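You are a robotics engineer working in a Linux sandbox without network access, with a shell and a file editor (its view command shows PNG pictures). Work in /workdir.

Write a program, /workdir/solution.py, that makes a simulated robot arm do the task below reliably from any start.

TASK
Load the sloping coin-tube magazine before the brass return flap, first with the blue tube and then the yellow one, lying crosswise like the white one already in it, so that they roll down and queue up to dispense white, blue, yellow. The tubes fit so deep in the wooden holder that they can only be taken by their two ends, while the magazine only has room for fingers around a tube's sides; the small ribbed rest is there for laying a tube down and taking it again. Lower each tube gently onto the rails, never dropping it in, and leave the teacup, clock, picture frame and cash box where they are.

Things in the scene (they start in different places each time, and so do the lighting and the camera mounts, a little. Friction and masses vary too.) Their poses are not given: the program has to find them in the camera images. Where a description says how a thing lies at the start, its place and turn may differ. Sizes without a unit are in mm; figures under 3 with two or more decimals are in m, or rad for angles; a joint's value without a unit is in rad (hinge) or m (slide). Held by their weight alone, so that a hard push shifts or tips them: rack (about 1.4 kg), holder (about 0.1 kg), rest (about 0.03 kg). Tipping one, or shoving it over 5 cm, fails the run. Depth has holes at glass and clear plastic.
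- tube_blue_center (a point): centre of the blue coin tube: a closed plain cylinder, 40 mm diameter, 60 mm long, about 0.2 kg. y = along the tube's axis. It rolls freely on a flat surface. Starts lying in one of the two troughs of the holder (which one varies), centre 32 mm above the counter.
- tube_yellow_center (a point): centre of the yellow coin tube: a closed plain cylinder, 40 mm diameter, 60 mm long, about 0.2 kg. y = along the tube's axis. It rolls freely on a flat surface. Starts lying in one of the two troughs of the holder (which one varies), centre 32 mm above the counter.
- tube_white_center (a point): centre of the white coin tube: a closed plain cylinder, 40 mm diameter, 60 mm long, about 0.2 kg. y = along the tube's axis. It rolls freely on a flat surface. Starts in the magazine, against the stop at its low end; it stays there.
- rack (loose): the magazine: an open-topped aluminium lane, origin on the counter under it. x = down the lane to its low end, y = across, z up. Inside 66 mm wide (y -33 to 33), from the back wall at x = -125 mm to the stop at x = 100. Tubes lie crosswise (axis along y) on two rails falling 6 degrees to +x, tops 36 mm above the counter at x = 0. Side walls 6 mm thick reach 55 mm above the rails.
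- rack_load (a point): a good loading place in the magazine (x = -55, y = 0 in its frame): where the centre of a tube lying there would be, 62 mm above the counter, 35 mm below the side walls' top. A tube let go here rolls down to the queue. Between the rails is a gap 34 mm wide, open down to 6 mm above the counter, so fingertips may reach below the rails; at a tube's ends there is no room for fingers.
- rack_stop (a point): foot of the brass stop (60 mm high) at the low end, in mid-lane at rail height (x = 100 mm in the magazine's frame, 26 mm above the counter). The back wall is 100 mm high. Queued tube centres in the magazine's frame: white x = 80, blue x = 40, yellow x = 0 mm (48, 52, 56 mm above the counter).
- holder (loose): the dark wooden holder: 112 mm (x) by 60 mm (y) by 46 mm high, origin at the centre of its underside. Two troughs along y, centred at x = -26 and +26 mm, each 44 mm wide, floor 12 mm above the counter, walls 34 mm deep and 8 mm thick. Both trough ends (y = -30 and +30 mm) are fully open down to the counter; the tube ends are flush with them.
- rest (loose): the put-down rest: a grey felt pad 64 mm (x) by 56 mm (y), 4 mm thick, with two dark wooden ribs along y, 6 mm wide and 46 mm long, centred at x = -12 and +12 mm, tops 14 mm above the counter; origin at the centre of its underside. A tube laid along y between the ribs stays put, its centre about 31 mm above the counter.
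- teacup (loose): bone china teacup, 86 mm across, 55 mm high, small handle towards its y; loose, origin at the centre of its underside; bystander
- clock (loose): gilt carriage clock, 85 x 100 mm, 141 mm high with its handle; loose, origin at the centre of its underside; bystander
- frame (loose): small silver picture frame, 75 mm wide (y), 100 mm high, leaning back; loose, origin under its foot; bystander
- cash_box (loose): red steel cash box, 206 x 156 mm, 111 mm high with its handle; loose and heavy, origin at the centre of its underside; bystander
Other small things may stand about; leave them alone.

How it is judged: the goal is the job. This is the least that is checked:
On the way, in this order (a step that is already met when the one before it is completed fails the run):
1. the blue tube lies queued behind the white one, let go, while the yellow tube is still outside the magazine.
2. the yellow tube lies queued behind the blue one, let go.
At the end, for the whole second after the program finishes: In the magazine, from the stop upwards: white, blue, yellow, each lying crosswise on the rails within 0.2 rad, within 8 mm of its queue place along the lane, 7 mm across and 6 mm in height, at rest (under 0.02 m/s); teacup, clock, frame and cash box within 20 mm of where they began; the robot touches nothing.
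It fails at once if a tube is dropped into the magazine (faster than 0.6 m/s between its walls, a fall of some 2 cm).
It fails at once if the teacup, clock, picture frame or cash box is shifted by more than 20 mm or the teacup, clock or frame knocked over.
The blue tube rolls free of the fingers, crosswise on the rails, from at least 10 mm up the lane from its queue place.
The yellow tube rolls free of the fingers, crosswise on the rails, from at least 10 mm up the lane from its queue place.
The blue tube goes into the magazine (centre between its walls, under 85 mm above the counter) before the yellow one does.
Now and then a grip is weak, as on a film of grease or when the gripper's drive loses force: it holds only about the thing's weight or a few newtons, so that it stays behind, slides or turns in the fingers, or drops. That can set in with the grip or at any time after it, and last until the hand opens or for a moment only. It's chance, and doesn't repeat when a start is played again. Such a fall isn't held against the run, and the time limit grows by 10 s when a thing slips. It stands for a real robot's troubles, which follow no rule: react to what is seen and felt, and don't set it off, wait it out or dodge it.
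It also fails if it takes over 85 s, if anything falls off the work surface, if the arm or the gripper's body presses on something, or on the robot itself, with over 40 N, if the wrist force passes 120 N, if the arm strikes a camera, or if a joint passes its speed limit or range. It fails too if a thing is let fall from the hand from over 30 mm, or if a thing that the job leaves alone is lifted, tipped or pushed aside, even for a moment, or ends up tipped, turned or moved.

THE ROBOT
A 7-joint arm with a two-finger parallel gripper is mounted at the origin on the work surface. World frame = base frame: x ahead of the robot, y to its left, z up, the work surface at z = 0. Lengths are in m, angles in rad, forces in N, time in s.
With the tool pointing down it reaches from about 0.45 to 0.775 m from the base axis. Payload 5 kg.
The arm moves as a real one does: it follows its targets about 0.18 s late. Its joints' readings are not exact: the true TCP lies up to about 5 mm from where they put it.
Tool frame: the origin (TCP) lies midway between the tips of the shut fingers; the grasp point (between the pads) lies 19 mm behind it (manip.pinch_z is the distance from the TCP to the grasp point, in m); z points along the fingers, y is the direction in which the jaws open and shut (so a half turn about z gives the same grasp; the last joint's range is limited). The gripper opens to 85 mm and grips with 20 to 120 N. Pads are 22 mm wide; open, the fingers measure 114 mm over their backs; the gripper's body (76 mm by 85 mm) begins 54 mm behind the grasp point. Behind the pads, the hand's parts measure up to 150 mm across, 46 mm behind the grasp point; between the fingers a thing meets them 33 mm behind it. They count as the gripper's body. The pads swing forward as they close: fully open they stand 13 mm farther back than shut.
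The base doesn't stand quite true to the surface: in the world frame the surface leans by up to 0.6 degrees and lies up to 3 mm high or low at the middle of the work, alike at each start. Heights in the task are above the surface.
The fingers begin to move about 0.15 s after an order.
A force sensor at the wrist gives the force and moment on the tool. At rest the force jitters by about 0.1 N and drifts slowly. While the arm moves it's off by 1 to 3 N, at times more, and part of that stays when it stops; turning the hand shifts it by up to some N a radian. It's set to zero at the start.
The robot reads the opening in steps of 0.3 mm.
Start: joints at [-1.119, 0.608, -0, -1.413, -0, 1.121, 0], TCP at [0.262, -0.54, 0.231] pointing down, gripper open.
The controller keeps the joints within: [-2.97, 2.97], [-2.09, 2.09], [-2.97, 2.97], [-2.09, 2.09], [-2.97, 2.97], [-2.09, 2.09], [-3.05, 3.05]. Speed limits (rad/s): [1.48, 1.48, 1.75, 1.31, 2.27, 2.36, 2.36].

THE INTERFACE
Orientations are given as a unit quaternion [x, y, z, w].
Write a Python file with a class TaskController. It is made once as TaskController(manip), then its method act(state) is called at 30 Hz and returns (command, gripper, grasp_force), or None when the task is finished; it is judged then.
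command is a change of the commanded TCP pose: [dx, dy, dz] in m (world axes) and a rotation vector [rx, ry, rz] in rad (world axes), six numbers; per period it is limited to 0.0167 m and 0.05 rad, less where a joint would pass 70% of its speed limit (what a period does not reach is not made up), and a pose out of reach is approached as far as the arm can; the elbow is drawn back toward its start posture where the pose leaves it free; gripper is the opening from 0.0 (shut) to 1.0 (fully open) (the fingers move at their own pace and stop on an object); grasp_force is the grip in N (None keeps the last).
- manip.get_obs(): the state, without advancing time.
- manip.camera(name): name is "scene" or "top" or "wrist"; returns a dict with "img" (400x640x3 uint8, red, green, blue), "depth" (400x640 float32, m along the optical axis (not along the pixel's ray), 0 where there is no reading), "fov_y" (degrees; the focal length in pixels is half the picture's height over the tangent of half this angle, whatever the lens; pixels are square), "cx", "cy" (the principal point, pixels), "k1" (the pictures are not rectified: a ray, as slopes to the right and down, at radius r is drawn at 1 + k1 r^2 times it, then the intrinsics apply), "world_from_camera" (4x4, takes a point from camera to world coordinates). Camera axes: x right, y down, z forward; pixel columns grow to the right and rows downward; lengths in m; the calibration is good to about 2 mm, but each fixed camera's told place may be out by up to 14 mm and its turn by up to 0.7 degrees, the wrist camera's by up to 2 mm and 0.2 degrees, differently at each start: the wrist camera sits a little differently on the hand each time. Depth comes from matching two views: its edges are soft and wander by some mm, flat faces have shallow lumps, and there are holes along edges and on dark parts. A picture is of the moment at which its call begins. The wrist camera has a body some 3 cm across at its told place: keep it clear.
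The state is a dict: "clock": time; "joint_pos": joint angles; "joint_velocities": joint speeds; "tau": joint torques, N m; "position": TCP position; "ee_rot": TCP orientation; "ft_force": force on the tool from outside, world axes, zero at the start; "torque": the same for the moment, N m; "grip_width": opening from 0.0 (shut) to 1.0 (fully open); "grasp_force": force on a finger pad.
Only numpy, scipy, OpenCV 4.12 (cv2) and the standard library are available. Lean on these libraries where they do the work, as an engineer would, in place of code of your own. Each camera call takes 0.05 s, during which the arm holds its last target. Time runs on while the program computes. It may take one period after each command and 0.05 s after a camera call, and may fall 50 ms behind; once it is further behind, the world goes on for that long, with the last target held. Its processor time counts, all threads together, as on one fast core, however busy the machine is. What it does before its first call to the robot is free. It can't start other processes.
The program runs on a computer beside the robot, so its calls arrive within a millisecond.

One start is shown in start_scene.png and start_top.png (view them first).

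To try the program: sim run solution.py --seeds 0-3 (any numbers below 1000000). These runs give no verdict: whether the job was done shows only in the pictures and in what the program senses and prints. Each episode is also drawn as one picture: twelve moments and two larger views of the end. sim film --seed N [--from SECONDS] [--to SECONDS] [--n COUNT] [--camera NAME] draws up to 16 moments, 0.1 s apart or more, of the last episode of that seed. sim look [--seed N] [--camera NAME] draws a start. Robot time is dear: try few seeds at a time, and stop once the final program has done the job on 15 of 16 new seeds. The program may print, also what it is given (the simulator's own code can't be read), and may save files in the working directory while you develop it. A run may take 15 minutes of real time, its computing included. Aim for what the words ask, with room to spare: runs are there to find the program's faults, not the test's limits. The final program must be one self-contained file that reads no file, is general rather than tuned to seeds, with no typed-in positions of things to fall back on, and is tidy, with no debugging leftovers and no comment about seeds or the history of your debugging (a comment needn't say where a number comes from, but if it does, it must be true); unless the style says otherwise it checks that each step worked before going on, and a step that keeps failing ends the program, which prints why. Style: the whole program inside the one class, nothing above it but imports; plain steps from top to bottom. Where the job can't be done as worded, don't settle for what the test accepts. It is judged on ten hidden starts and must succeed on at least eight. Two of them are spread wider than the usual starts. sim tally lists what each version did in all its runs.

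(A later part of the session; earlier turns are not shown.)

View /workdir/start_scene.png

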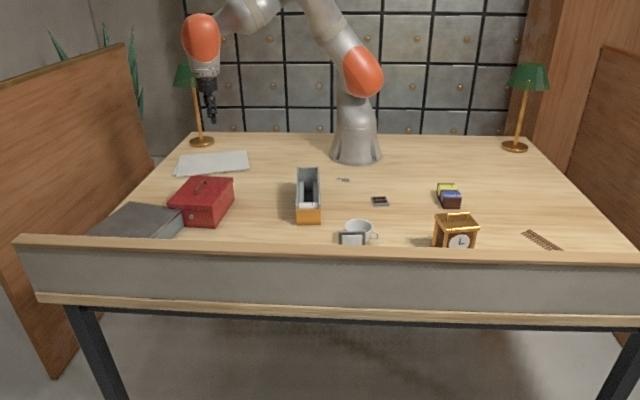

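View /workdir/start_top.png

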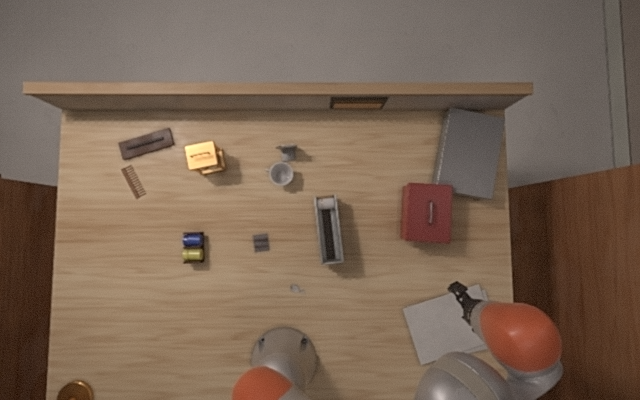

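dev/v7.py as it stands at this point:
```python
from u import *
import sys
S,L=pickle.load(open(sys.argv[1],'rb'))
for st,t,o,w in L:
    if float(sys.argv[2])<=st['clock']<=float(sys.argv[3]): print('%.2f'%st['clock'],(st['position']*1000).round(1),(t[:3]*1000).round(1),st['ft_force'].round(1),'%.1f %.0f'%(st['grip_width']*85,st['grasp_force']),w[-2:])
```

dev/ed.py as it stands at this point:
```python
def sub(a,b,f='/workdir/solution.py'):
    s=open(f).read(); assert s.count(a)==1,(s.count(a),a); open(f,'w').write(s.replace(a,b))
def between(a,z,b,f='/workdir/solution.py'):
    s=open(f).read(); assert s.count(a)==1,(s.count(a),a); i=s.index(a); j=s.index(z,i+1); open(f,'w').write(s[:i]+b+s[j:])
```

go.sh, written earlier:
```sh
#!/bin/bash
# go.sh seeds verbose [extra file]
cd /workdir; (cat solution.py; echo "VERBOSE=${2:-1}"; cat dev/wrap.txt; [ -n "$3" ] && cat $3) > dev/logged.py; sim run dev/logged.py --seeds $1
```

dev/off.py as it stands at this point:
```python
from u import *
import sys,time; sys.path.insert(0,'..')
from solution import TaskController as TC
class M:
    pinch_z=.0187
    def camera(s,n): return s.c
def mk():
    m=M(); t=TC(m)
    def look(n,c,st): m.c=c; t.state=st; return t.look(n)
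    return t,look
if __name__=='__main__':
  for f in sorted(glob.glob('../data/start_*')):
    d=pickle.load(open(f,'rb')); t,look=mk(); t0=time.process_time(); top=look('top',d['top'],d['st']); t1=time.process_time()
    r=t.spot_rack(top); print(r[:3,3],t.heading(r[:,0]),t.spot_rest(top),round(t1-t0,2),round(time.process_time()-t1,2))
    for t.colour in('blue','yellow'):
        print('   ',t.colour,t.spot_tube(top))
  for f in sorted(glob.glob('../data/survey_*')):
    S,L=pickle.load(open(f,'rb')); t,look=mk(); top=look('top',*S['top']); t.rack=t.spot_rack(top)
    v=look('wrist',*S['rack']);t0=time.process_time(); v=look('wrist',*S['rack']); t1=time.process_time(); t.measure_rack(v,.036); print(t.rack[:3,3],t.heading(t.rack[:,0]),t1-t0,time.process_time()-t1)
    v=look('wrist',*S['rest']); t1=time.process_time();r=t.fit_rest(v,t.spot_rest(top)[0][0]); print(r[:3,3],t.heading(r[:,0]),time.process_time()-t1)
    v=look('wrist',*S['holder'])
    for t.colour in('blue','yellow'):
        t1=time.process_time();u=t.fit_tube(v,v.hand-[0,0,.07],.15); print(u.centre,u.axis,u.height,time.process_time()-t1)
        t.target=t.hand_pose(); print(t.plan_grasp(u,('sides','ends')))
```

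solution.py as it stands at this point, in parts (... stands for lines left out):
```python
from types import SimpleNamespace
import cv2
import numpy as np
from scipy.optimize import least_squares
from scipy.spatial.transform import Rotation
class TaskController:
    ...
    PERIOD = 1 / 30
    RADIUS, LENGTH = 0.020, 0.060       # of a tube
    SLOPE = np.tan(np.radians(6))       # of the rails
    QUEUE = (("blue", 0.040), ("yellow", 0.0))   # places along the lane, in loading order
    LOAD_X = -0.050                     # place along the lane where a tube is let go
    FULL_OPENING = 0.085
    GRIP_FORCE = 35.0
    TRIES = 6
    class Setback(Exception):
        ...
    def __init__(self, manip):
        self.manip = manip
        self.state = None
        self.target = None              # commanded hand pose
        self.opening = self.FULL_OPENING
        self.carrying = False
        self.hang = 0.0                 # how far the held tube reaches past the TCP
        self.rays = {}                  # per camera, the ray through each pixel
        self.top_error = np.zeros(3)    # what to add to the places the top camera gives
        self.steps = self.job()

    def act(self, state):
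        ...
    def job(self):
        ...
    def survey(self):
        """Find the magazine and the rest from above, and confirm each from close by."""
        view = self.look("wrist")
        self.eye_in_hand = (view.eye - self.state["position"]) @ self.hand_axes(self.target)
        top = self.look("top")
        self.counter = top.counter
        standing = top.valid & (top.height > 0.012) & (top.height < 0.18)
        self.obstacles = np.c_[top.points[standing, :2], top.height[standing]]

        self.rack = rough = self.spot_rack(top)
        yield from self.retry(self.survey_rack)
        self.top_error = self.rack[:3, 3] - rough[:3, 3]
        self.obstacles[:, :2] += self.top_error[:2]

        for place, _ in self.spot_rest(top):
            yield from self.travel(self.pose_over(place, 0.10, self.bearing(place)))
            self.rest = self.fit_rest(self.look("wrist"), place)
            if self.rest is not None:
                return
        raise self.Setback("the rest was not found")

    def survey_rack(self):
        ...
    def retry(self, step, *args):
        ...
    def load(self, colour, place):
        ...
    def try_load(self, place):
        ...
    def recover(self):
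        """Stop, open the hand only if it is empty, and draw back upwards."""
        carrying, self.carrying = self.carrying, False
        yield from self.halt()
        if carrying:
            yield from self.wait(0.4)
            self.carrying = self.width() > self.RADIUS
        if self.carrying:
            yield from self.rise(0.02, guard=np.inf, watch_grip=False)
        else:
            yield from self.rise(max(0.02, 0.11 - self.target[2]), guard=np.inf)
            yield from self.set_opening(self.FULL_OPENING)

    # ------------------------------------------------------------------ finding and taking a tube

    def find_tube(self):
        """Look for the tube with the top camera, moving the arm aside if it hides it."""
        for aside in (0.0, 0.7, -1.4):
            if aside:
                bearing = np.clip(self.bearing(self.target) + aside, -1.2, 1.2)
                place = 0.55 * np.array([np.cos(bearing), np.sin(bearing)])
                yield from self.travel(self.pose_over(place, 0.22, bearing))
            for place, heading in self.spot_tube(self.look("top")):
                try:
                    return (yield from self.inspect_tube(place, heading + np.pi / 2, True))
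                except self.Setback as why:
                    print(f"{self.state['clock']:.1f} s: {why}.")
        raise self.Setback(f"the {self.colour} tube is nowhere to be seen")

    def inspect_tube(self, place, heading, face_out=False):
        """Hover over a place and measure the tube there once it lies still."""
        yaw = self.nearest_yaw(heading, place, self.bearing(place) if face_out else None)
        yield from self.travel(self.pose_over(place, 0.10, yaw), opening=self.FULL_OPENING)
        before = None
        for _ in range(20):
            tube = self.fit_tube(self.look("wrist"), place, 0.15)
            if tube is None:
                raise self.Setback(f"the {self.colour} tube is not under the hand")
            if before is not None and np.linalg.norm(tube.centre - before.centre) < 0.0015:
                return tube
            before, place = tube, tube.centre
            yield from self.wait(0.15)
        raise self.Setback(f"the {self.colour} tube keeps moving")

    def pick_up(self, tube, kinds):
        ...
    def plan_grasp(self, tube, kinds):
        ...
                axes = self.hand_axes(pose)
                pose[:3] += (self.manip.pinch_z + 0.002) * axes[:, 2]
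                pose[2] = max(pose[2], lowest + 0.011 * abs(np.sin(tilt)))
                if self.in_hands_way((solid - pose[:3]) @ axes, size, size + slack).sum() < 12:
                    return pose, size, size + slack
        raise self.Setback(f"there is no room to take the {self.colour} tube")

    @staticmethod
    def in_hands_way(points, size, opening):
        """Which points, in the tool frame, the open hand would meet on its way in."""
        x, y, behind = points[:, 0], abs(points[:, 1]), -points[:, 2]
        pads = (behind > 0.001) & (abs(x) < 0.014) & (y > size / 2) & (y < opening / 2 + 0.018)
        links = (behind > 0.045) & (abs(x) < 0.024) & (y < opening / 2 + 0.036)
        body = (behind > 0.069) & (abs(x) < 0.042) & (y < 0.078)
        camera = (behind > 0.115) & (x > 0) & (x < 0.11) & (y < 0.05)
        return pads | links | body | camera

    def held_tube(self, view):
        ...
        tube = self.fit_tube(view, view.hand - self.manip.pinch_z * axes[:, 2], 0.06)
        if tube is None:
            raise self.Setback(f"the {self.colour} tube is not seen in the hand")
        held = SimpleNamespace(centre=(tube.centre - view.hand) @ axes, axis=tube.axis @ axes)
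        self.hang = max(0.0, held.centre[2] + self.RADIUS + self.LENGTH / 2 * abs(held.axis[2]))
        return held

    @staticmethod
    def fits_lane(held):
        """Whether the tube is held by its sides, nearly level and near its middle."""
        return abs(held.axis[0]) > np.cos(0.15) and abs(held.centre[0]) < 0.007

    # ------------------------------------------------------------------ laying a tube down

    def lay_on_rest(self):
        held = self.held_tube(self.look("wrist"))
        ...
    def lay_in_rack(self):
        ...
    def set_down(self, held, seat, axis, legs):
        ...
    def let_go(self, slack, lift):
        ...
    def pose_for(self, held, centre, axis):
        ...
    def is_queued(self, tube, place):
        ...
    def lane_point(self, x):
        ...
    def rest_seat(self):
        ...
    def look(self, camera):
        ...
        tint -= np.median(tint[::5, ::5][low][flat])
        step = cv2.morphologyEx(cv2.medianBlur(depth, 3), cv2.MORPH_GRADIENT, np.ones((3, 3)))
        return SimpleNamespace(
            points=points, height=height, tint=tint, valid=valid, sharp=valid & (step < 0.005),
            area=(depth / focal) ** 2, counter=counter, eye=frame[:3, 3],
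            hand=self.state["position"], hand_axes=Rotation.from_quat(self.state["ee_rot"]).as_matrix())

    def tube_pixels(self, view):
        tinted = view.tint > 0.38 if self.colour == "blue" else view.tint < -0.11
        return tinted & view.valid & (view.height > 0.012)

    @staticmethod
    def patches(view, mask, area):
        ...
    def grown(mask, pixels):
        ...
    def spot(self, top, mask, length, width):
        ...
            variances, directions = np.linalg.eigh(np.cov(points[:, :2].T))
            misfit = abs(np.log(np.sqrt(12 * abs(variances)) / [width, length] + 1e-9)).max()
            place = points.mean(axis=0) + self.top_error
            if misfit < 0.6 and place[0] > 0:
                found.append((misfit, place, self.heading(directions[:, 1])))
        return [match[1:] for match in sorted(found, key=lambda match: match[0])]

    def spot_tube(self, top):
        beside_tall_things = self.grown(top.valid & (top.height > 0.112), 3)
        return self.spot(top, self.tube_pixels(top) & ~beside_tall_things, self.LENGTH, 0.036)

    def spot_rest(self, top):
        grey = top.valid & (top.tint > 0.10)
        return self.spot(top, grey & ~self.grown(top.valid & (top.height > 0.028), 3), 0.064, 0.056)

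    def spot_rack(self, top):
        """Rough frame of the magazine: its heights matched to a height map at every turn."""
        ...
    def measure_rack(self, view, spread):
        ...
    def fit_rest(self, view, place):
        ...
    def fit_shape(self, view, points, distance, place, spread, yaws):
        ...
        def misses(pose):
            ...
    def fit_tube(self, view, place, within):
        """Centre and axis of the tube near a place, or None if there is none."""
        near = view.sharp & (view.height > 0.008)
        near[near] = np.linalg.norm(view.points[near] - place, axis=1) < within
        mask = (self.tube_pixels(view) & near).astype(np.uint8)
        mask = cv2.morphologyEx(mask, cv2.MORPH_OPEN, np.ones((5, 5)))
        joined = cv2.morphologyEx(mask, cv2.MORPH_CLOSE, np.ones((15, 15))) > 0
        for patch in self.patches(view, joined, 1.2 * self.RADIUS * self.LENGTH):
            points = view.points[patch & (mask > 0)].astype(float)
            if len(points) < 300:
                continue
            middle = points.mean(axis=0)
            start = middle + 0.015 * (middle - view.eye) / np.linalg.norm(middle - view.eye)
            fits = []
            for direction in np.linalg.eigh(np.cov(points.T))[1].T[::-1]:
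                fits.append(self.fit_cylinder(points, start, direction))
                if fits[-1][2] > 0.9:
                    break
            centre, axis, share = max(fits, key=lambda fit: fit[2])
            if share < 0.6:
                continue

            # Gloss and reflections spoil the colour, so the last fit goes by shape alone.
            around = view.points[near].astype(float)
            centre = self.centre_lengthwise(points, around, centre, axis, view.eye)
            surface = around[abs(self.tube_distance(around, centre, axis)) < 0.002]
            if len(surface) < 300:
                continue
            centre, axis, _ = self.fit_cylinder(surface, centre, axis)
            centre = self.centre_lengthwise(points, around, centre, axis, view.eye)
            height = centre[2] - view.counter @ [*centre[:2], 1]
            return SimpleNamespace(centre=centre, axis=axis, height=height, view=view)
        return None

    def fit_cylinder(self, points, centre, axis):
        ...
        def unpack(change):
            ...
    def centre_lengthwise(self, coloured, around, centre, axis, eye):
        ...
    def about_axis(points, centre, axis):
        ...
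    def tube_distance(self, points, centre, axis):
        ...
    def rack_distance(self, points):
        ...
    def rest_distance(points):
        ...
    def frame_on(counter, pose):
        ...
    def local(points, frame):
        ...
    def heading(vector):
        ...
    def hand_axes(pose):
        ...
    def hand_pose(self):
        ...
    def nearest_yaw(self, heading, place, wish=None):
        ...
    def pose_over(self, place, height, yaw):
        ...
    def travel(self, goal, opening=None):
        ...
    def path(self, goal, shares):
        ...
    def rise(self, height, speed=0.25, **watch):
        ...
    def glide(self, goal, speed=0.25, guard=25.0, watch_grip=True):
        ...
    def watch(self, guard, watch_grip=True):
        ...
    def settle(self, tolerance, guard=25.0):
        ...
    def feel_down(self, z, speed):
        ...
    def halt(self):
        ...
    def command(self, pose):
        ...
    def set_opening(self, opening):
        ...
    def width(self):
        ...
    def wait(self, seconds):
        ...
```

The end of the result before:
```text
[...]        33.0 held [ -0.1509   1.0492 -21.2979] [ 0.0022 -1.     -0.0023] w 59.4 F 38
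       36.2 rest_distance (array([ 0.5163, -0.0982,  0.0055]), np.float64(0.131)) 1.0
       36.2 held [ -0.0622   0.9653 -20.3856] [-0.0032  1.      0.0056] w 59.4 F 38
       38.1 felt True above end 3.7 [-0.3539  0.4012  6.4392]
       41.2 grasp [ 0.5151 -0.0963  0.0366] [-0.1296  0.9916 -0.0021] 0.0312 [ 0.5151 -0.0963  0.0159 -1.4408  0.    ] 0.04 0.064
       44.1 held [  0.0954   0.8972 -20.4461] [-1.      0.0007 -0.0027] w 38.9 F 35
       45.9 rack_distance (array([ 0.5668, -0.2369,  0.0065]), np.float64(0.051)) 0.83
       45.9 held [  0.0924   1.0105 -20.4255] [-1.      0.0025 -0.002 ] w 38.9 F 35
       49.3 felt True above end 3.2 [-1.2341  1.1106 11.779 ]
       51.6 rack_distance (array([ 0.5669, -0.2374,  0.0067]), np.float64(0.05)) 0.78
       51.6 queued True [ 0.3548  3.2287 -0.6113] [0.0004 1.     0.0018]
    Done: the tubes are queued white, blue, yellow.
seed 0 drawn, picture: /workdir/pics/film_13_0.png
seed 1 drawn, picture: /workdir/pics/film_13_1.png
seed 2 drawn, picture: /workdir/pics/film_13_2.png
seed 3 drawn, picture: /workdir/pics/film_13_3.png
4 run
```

```bash
cd /workdir/dev; python3 v7.py ../data/run_216483198 7.0 10.8 | awk 'NR%2'; cat > v9.py <<'E'
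from off import *
S,L=pickle.load(open(sys.argv[1],'rb')); t,look=mk(); ims=[]
for i,(n,c,st,wh) in enumerate(S):
    if n!='top':continue
    v=look(n,c,st); im=c['img'][...,::-1].copy()
    for t.colour in('blue','yellow'):
        print(i,st['clock'],t.colour,t.spot_tube(v)); im[t.tube_pixels(v)& ~t.grown(v.valid & (v.height > 0.112), 3)]=(0,255,0)
    ims.append(cv2.resize(im[100:330,100:480],None,fx=2,fy=2))
cv2.imwrite('../m.png',np.vstack(ims))
E
python3 v9.py ../data/run_216483021
```

View /workdir/m.png

```text
7.01 [445.9 393.3 102.5] [445.4 394.8 102.5] [-3.2  2.1  0.2] 85.0 0 ['travel', 'settle']
7.12 [445.5 394.4 102.5] [445.4 394.8 102.5] [-3.1  1.9  0.1] 85.0 0 ['inspect_tube', 'wait']
7.19 [445.4 394.6 102.5] [445.4 394.8 102.5] [-3.3  1.8  0.1] 85.0 0 ['inspect_tube', 'wait']
7.31 [445.4 394.8 102.5] [445.4 394.8 102.5] [-3.5  1.9  0.3] 85.0 0 ['pick_up', 'glide']
7.38 [445.4 394.8 102.5] [445.5 394.5 102.5] [-3.7  2.   0.1] 85.0 0 ['pick_up', 'glide']
7.44 [445.4 394.8 102.5] [445.7 394.2 102.5] [-3.5  1.6  0.2] 84.3 0 ['pick_up', 'glide']
7.51 [445.4 394.6 102.5] [446.  393.7 102.5] [-3.   1.9 -0.3] 84.0 0 ['pick_up', 'glide']
7.58 [445.6 394.4 102.4] [446.3 393.1 102.5] [-2.9  1.7  0.5] 84.0 0 ['pick_up', 'glide']
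7.64 [445.7 394.  102.4] [446.7 392.4 102.5] [-3.1  1.7  0.3] 84.0 0 ['pick_up', 'glide']
7.71 [446.  393.5 102.4] [447.1 391.6 102.5] [-3.4  1.8 -0.5] 84.0 0 ['pick_up', 'glide']
7.78 [446.3 392.9 102.4] [447.6 390.8 102.5] [-3.9  2.9 -0.6] 84.0 0 ['pick_up', 'glide']
7.84 [446.6 392.3 102.4] [448.1 389.9 102.5] [-4.3  0.6 -0.8] 84.0 0 ['pick_up', 'glide']
7.91 [447.  391.5 102.3] [448.6 388.9 102.5] [-4.3  1.5  0.5] 84.0 0 ['pick_up', 'glide']
7.97 [447.5 390.6 102.3] [449.1 387.9 102.5] [-3.7  2.3  0.6] 84.0 0 ['pick_up', 'glide']
8.04 [447.9 389.7 102.3] [449.7 386.9 102.5] [-3.3  3.5  0.3] 84.0 0 ['pick_up', 'glide']
8.11 [448.5 388.8 102.3] [450.2 385.8 102.5] [-1.2  2.7  1.9] 84.0 0 ['pick_up', 'glide']
8.18 [449.  387.8 102.3] [450.8 384.8 102.5] [-2.6  2.3  0.4] 84.0 0 ['pick_up', 'glide']
8.24 [449.5 386.8 102.3] [451.3 383.7 102.5] [-2.3  3.2 -0.4] 84.0 0 ['pick_up', 'glide']
8.31 [450.1 385.7 102.3] [451.9 382.7 102.5] [-2.4  3.7 -0.7] 84.0 0 ['pick_up', 'glide']
8.38 [450.6 384.7 102.3] [452.4 381.8 102.5] [-2.4  3.  -0.4] 84.0 0 ['pick_up', 'glide']
8.44 [451.2 383.7 102.3] [452.8 380.8 102.5] [-0.8  1.5 -0.3] 84.0 0 ['pick_up', 'glide']
8.51 [451.7 382.7 102.3] [453.3 380.  102.5] [-1.6  2.4 -0.2] 84.0 0 ['pick_up', 'glide']
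8.57 [452.2 381.8 102.4] [453.7 379.2 102.5] [-1.   2.  -1.2] 84.0 0 ['pick_up', 'glide']
8.64 [452.7 380.9 102.4] [454.  378.5 102.5] [ 0.1  1.9 -0.3] 84.0 0 ['pick_up', 'glide']
8.71 [453.1 380.  102.4] [454.4 377.9 102.5] [-0.5  2.5 -1.2] 84.0 0 ['pick_up', 'glide']
8.78 [453.5 379.3 102.4] [454.6 377.4 102.5] [-1.1  1.9 -0.2] 84.0 0 ['pick_up', 'glide']
8.84 [453.9 378.6 102.4] [454.8 377.  102.5] [-1.8  2.   0.7] 84.0 0 ['pick_up', 'glide']
8.91 [454.2 378.  102.4] [454.9 376.8 102.5] [-1.3  2.6  0.3] 84.0 0 ['pick_up', 'glide']
8.97 [454.5 377.5 102.5] [454.9 376.7 102.5] [-0.6  2.2  0.1] 84.0 0 ['pick_up', 'glide']
9.04 [454.7 377.2 102.5] [454.9 376.7  99.7] [-0.8  2.3  0.2] 84.0 0 ['pick_up', 'glide']
9.11 [454.8 377.  102.3] [454.9 376.7  92.8] [-0.8  2.3  0.7] 84.0 0 ['pick_up', 'glide']
9.18 [455.  376.9 100.8] [454.9 376.7  84.1] [-0.3  2.4  0.7] 84.0 0 ['pick_up', 'glide']
9.24 [455.  376.9  96.8] [454.9 376.7  76.1] [-0.2  3.   0.6] 84.0 0 ['pick_up', 'glide']
9.31 [455.1 376.9  90.8] [454.9 376.7  70.9] [-0.1  2.3  0.7] 84.0 0 ['pick_up', 'glide']
9.38 [455.  376.8  83.8] [454.9 376.7  70.2] [-0.3  2.2  0.2] 84.0 0 ['pick_up', 'settle']
9.44 [454.9 376.7  77.8] [454.9 376.7  70.2] [ 0.4  2.4 -0.7] 84.0 0 ['pick_up', 'settle']
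9.51 [454.9 376.7  74. ] [454.9 376.7  70.2] [-1.   1.6 -1.3] 84.0 0 ['pick_up', 'settle']
9.57 [454.9 376.7  72. ] [454.9 376.7  69.9] [-0.4  1.8 -0.6] 84.0 0 ['pick_up', 'glide']
9.64 [454.9 376.7  71. ] [454.9 376.7  68. ] [-0.3  2.   0.2] 84.0 0 ['pick_up', 'glide']
9.71 [454.9 376.7  70.3] [454.9 376.7  64.4] [-0.2  2.   0.4] 84.0 0 ['pick_up', 'glide']
9.78 [455.  376.8  69.1] [454.9 376.7  59.6] [-0.6  2.   0.5] 84.0 0 ['pick_up', 'glide']
9.84 [455.  376.8  66.8] [454.9 376.7  53.9] [-0.5  2.3  0.5] 84.0 0 ['pick_up', 'glide']
9.91 [455.  376.8  63.3] [454.9 376.7  47.6] [-0.5  1.7  0.5] 84.0 0 ['pick_up', 'glide']
9.97 [455.  376.8  58.7] [454.9 376.7  41. ] [-0.4  1.7  1.3] 84.0 0 ['pick_up', 'glide']
10.04 [455.  376.8  53.3] [454.9 376.7  34.5] [-0.7  3.   1.1] 84.0 0 ['pick_up', 'glide']
10.11 [455.  376.8  47.3] [454.9 376.7  28.4] [-0.3  1.7  0.1] 84.0 0 ['pick_up', 'glide']
10.18 [455.  376.8  41.1] [454.9 376.7  23.1] [-0.6  2.3  0.2] 84.0 0 ['pick_up', 'glide']
10.24 [455.  376.8  34.9] [454.9 376.7  18.9] [-1.2  1.3  0.3] 84.0 0 ['pick_up', 'glide']
10.31 [455.  376.8  29.2] [454.9 376.7  16.2] [-0.1  2.  -0.7] 84.0 0 ['pick_up', 'glide']
10.38 [454.9 376.7  24.2] [454.9 376.7  15.2] [-1.3  2.  -0.2] 84.0 0 ['pick_up', 'glide']
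10.44 [454.9 376.7  20.3] [454.9 376.7  15.2] [-0.6  2.3 -0.6] 84.0 0 ['pick_up', 'settle']
10.51 [454.9 376.7  17.8] [454.9 376.7  15.2] [-0.6  2.5 -0.4] 84.0 0 ['pick_up', 'settle']
10.57 [454.9 376.7  16.4] [454.9 376.7  15.2] [-0.6  2.5 -0.5] 84.0 0 ['pick_up', 'settle']
10.64 [454.9 376.7  15.8] [454.9 376.7  15.2] [-0.4  2.4 -0.3] 84.0 0 ['set_opening', 'wait']
10.71 [454.9 376.7  15.4] [454.9 376.7  15.2] [-0.2  2.7 -0. ] 84.0 0 ['set_opening', 'wait']
10.78 [454.9 376.7  15.3] [454.9 376.7  15.2] [-0.3  2.6 -0.1] 82.6 0 ['set_opening', 'wait']
1 0.0 blue [(array([0.5293, 0.3451, 0.0527]), np.float64(1.3000419269813333))]
1 0.0 yellow [(array([0.699 , 0.2183, 0.0305]), np.float64(2.069988144112236)), (array([0.4789, 0.3619, 0.0495]), np.float64(1.3190261403278765))]
4 4.85 blue [(array([0.5298, 0.3457, 0.0521]), np.float64(1.2888722378712603))]
4 4.85 yellow [(array([0.4788, 0.3633, 0.0502]), np.float64(1.2263003113721354))]
16 28.55 blue []
16 28.55 yellow [(array([0.6951, 0.2309, 0.0309]), np.float64(1.6518866565966315)), (array([0.483 , 0.3617, 0.0477]), np.float64(1.4888688072897849))]
```

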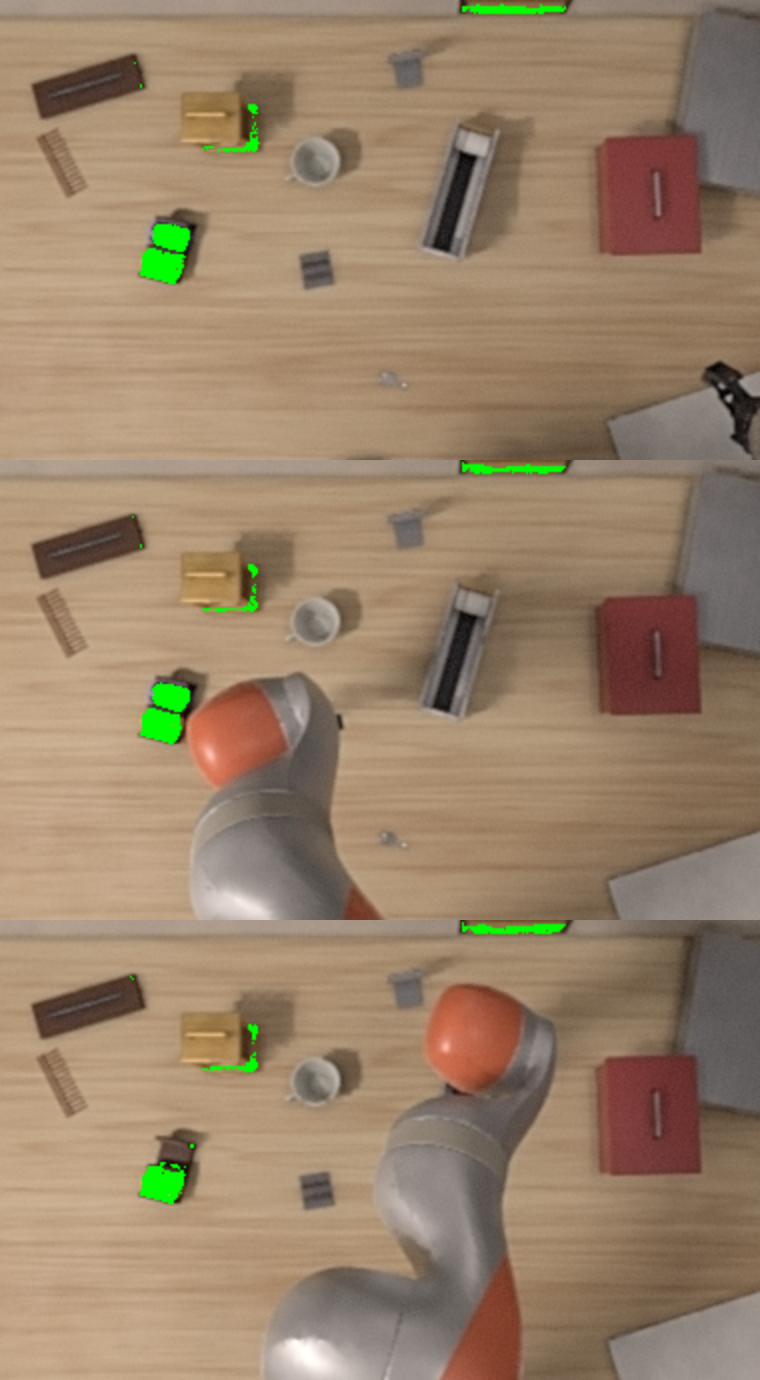

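```bash
cd /workdir/dev; python3 - <<'E'
from ed import *
between('    def spot_tube(self, top):','    def spot_rest','''    def spot_tube(self, top, colour):
        mask = self.tube_pixels(top, colour) & ~self.grown(top.valid & (top.height > 0.112), 3)
        mask = cv2.morphologyEx(mask.astype(np.uint8), cv2.MORPH_CLOSE, np.ones((2, 2)))
        mask = cv2.morphologyEx(mask, cv2.MORPH_OPEN, np.ones((5, 5))) > 0
        return self.spot(top, mask & top.valid, self.LENGTH, 0.038)

''')
between('    def tube_pixels(self, view):','        return tinted','''    @staticmethod
    def tube_pixels(view, colour):
        tinted = view.tint > 0.38 if colour == "blue" else view.tint < -0.11
''')
sub('(self.tube_pixels(view) & near)','(self.tube_pixels(view, self.colour) & near)')
sub('''        self.obstacles[:, :2] += self.top_error[:2]
''','''        self.obstacles[:, :2] += self.top_error[:2]
        self.leads = {colour: self.spot_tube(top, colour) for colour, _ in self.QUEUE}
''')
between('    def find_tube(self):','    def inspect_tube','''    def find_tube(self):
        """Look where the tube was last, then from above, moving the arm aside if it hides it."""
        for aside in (None, 0.0, 0.7, -1.4):
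            if aside:
                bearing = np.clip(self.bearing(self.target) + aside, -1.2, 1.2)
                place = 0.55 * np.array([np.cos(bearing), np.sin(bearing)])
                yield from self.travel(self.pose_over(place, 0.22, bearing))
            if aside is not None:
                self.leads[self.colour] = self.spot_tube(self.look("top"), self.colour)
            while self.leads[self.colour]:
                place, heading = self.leads[self.colour].pop(0)
                try:
                    return (yield from self.inspect_tube(place, heading + np.pi / 2, True))
                except self.Setback as why:
                    print(f"{self.state['clock']:.1f} s: {why}.")
        raise self.Setback(f"the {self.colour} tube is nowhere to be seen")

''')
sub('''            yield from self.set_opening(self.FULL_OPENING)

''','''            yield from self.set_opening(self.FULL_OPENING)
            self.leads[self.colour] = [(self.target[:3] - [0, 0, 0.07], self.target[3] + np.pi / 2)]

''')
sub('''        self.rays = {}  ''','''        self.colour = None              # of the tube being loaded
        self.leads = {}                 # per colour, places and headings at which to look first
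        self.rays = {}  ''')
sub("t.spot_tube(top))","t.spot_tube(top,t.colour))",'off.py')
sub("t.spot_tube(v))","t.spot_tube(v,t.colour))",'v9.py')
sub("t.tube_pixels(v)","t.tube_pixels(v,t.colour)",'v9.py')
sub("t.tube_pixels(v)","t.tube_pixels(v,t.colour)",'v6.py')
E
python3 off.py | head -18 | grep '   '; for f in ../data/run_2164*; do python3 v9.py $f | grep '^1 '; done
cat > drop.txt <<'E'
_L = TaskController
class TaskController(_L):
    def act(s, st):
        r = super().act(st)
        if r is None: return r
        if not hasattr(s, 'ev'): s.ev = [list(e)+[None] for e in DROPS]
        for e in s.ev:
            col, fn, delay, dur, t0 = e
            if t0 is None and s.colour == col and all(f in s.stack for f in fn.split('/')) and s.carrying: e[4] = st['clock']; s.w0 = st['grip_width']
            elif t0 is not None and delay <= st['clock']-t0 < delay+dur:
                if st['clock']-t0 < delay+.034: s.p('FORCED SLIP', st['position'])
                return r[0], s.w0+.03, r[2]
        return r
E
(echo "DROPS=[('blue','lay_on_rest',1.0,.3),('yellow','lay_in_rack',.8,.3)]"; cat drop.txt) > d1.txt; ./go.sh 1 1 dev/d1.txt
```

```text
    blue [(array([0.5007, 0.2299, 0.0514]), np.float64(1.3393547357956141))]
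    yellow [(array([0.5538, 0.2181, 0.0475]), np.float64(1.5024043086598742))]
[ 0.5559 -0.273   0.0086] -0.261832676373505 [(array([0.495 , 0.1499, 0.0134]), np.float64(-2.8803263546779525)), (array([ 0.8318, -0.0093,  0.0165]), np.float64(1.4277370826252083))] 0.06 0.65
    blue [(array([0.4615, 0.3742, 0.0545]), np.float64(1.9111044878530437))]
    yellow [(array([0.4099, 0.357 , 0.0494]), np.float64(2.1579616586432504))]
    blue [(array([0.46  , 0.3234, 0.0452]), np.float64(1.7727817132205677))]
    yellow [(array([0.5141, 0.3282, 0.0422]), np.float64(1.5418889472066857))]
    blue [(array([0.5264, 0.3421, 0.0502]), np.float64(1.316545930100788))]
    yellow [(array([0.4753, 0.3585, 0.0478]), np.float64(1.4722288107688273))]
    blue [(array([0.487 , 0.2494, 0.0404]), np.float64(1.9760424098859501))]
    yellow [(array([0.5378, 0.2684, 0.0354]), np.float64(1.8929209841732535))]
    blue [(array([0.4186, 0.354 , 0.0334]), np.float64(1.5930823816903776))]
    yellow [(array([0.3645, 0.3516, 0.0318]), np.float64(1.935922120314465))]
1 0.0 blue [(array([0.4605, 0.3237, 0.0456]), np.float64(1.8325797931078494))]
1 0.0 yellow [(array([0.5132, 0.3293, 0.0415]), np.float64(1.6945624782439475))]
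1 0.0 blue [(array([0.5011, 0.229 , 0.0509]), np.float64(1.4158696238158068))]
1 0.0 yellow [(array([0.5532, 0.219 , 0.0474]), np.float64(1.3773771594084228))]
1 0.0 blue [(array([0.5264, 0.3422, 0.0505]), np.float64(1.3865119672339445))]
1 0.0 yellow [(array([0.4755, 0.3586, 0.0472]), np.float64(1.418768146323336))]
1 0.0 blue [(array([0.4617, 0.374 , 0.0548]), np.float64(1.9313499646030234))]
1 0.0 yellow [(array([0.4098, 0.357 , 0.0486]), np.float64(2.1729595156746924))]
seed 1: ran (58.73 s, 0.06 s of it while the program computed)
  peaks (forces smoothed over 0.04 s; joint_speed as a share of its limit): {'wrist_N': 8.57, 'joint_speed': 0.55}
  printed:
    /workdir/data/run_216733725
        2.2 rack_distance (array([ 0.6157, -0.1366,  0.0066]), np.float64(0.274)) 0.98
        4.0 rest_distance (array([ 0.4556, -0.0457,  0.0042]), np.float64(3.008)) 1.0
        5.7 grasp [0.4749 0.3134 0.0367] [ 0.1207 -0.9927  0.0023] 0.0318 [0.4749 0.3134 0.016  0.121  0.    ] 0.06 0.08399999999999999
        8.9 held [  0.2626  -0.3057 -20.3138] [ 0.0024  1.     -0.0014] w 59.4 F 38
        8.9 held [  0.3149  -0.3784 -21.2063] [0.     1.     0.0018] w 59.4 F 38
        9.9 FORCED SLIP [0.4813 0.2815 0.086 ]
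       10.0 FORCED SLIP [0.4822 0.2762 0.086 ]
    10.7 s: the blue tube slipped out of the fingers.
       12.9 grasp [0.4911 0.2279 0.0242] [ 0.0613 -0.9981  0.0076] 0.0196 [ 0.4911  0.2279  0.0096 -1.5094  0.    ] 0.04 0.064
       17.7 held [ -1.4798  -0.4315 -14.4034] [-1.      0.0071  0.0018] w 38.6 F 35
       17.7 held [ -1.4874  -0.3571 -15.2507] [-1.      0.0066  0.0009] w 38.6 F 35
       20.8 rack_distance (array([ 0.6156, -0.1364,  0.0065]), np.float64(0.272)) 0.98
       20.8 held [ -1.5126  -0.4057 -14.3663] [-1.      0.0044 -0.0009] w 38.6 F 35
       24.2 felt True above end 3.3 [-1.2183  0.6215 10.9626]
       26.7 rack_distance (array([ 0.6164, -0.1368,  0.0068]), np.float64(0.272)) 0.86
       26.7 queued True [ 0.2322  3.3288 -0.4775] [ 0.004   1.     -0.0042]
       28.8 grasp [0.5267 0.3193 0.0374] [ 0.1195 -0.9928  0.0023] 0.0317 [0.5267 0.3193 0.0167 0.1198 0.    ] 0.06 0.08399999999999999
       31.8 held [  0.4055  -0.4386 -20.2831] [-0.0012  1.      0.0022] w 59.4 F 38
       31.8 held [  0.2369  -0.325  -21.1686] [0.0017 1.     0.0042] w 59.4 F 38
       35.1 rest_distance (array([ 0.4557, -0.0449,  0.004 ]), np.float64(3.0)) 1.0
       35.1 held [  0.2378  -0.2723 -20.3362] [ 0.0012 -1.      0.0017] w 59.4 F 38
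       37.1 felt True above end 3.7 [-0.387  -0.5079  8.935 ]
       40.3 grasp [ 0.4569 -0.0435  0.0352] [-0.1376 -0.9905 -0.0014] 0.0312 [ 0.4569 -0.0435  0.0145 -1.7088  0.    ] 0.04 0.064
       43.3 held [  0.047   -0.3865 -20.4635] [-1.     -0.0025 -0.0071] w 38.9 F 35
       44.1 FORCED SLIP [ 0.4593 -0.0451  0.1261]
    44.7 s: the yellow tube slipped out of the fingers.
    46.9 s: the yellow tube is not under the hand.
       50.9 queued False [ -5.3145  72.8052 -36.6228] [-0.2278 -0.9737  0.0002]
    50.9 s: there is no room to take the yellow tube.
       52.4 queued False [ -5.2238  72.7667 -36.6997] [-0.2243 -0.9745  0.001 ]
    52.4 s: there is no room to take the yellow tube.
       53.8 queued False [ -5.3184  72.8608 -36.6667] [-0.2264 -0.974   0.0003]
    53.8 s: there is no room to take the yellow tube.
       55.2 queued False [ -5.2745  72.8977 -36.6978] [-0.2215 -0.9752  0.    ]
    55.2 s: there is no room to take the yellow tube.
       56.7 queued False [ -5.2801  72.953  -36.6577] [-0.2232 -0.9748 -0.0042]
    56.7 s: there is no room to take the yellow tube.
    Stopped: 6 tries failed; in the last, there is no room to take the yellow tube.
seed 1 drawn, picture: /workdir/pics/film_14_1.png
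1 run
```

View /workdir/pics/film_14_1.png

```bash
cd /workdir; sim film --seed 1 --from 43.9 --to 46.9 --n 16 --camera wrist
```

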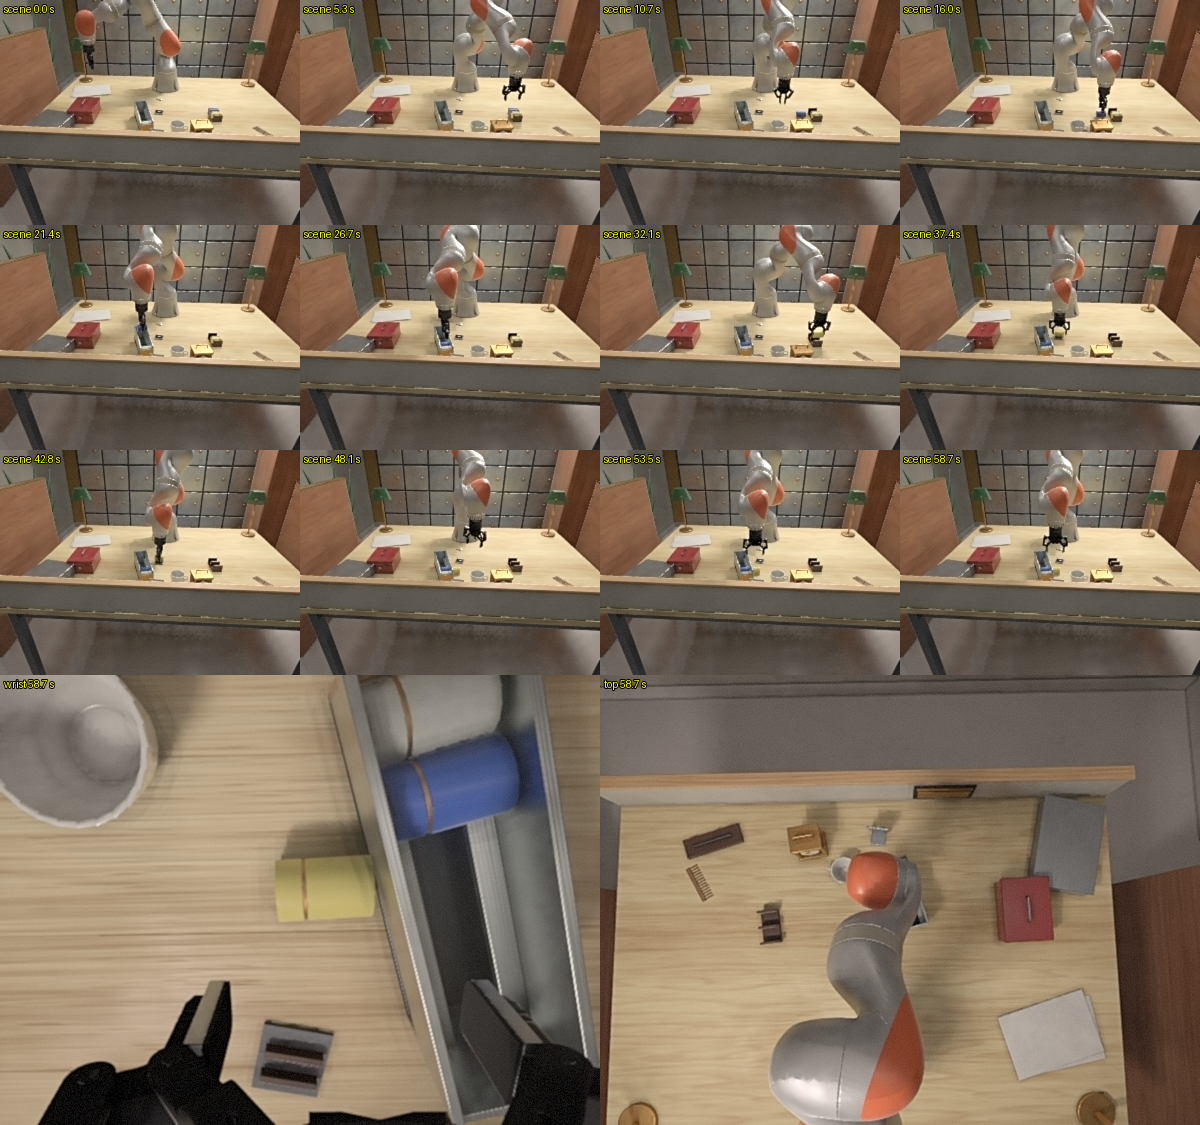

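```text
picture: /workdir/pics/part_0_1.png
```

View /workdir/pics/part_0_1.png

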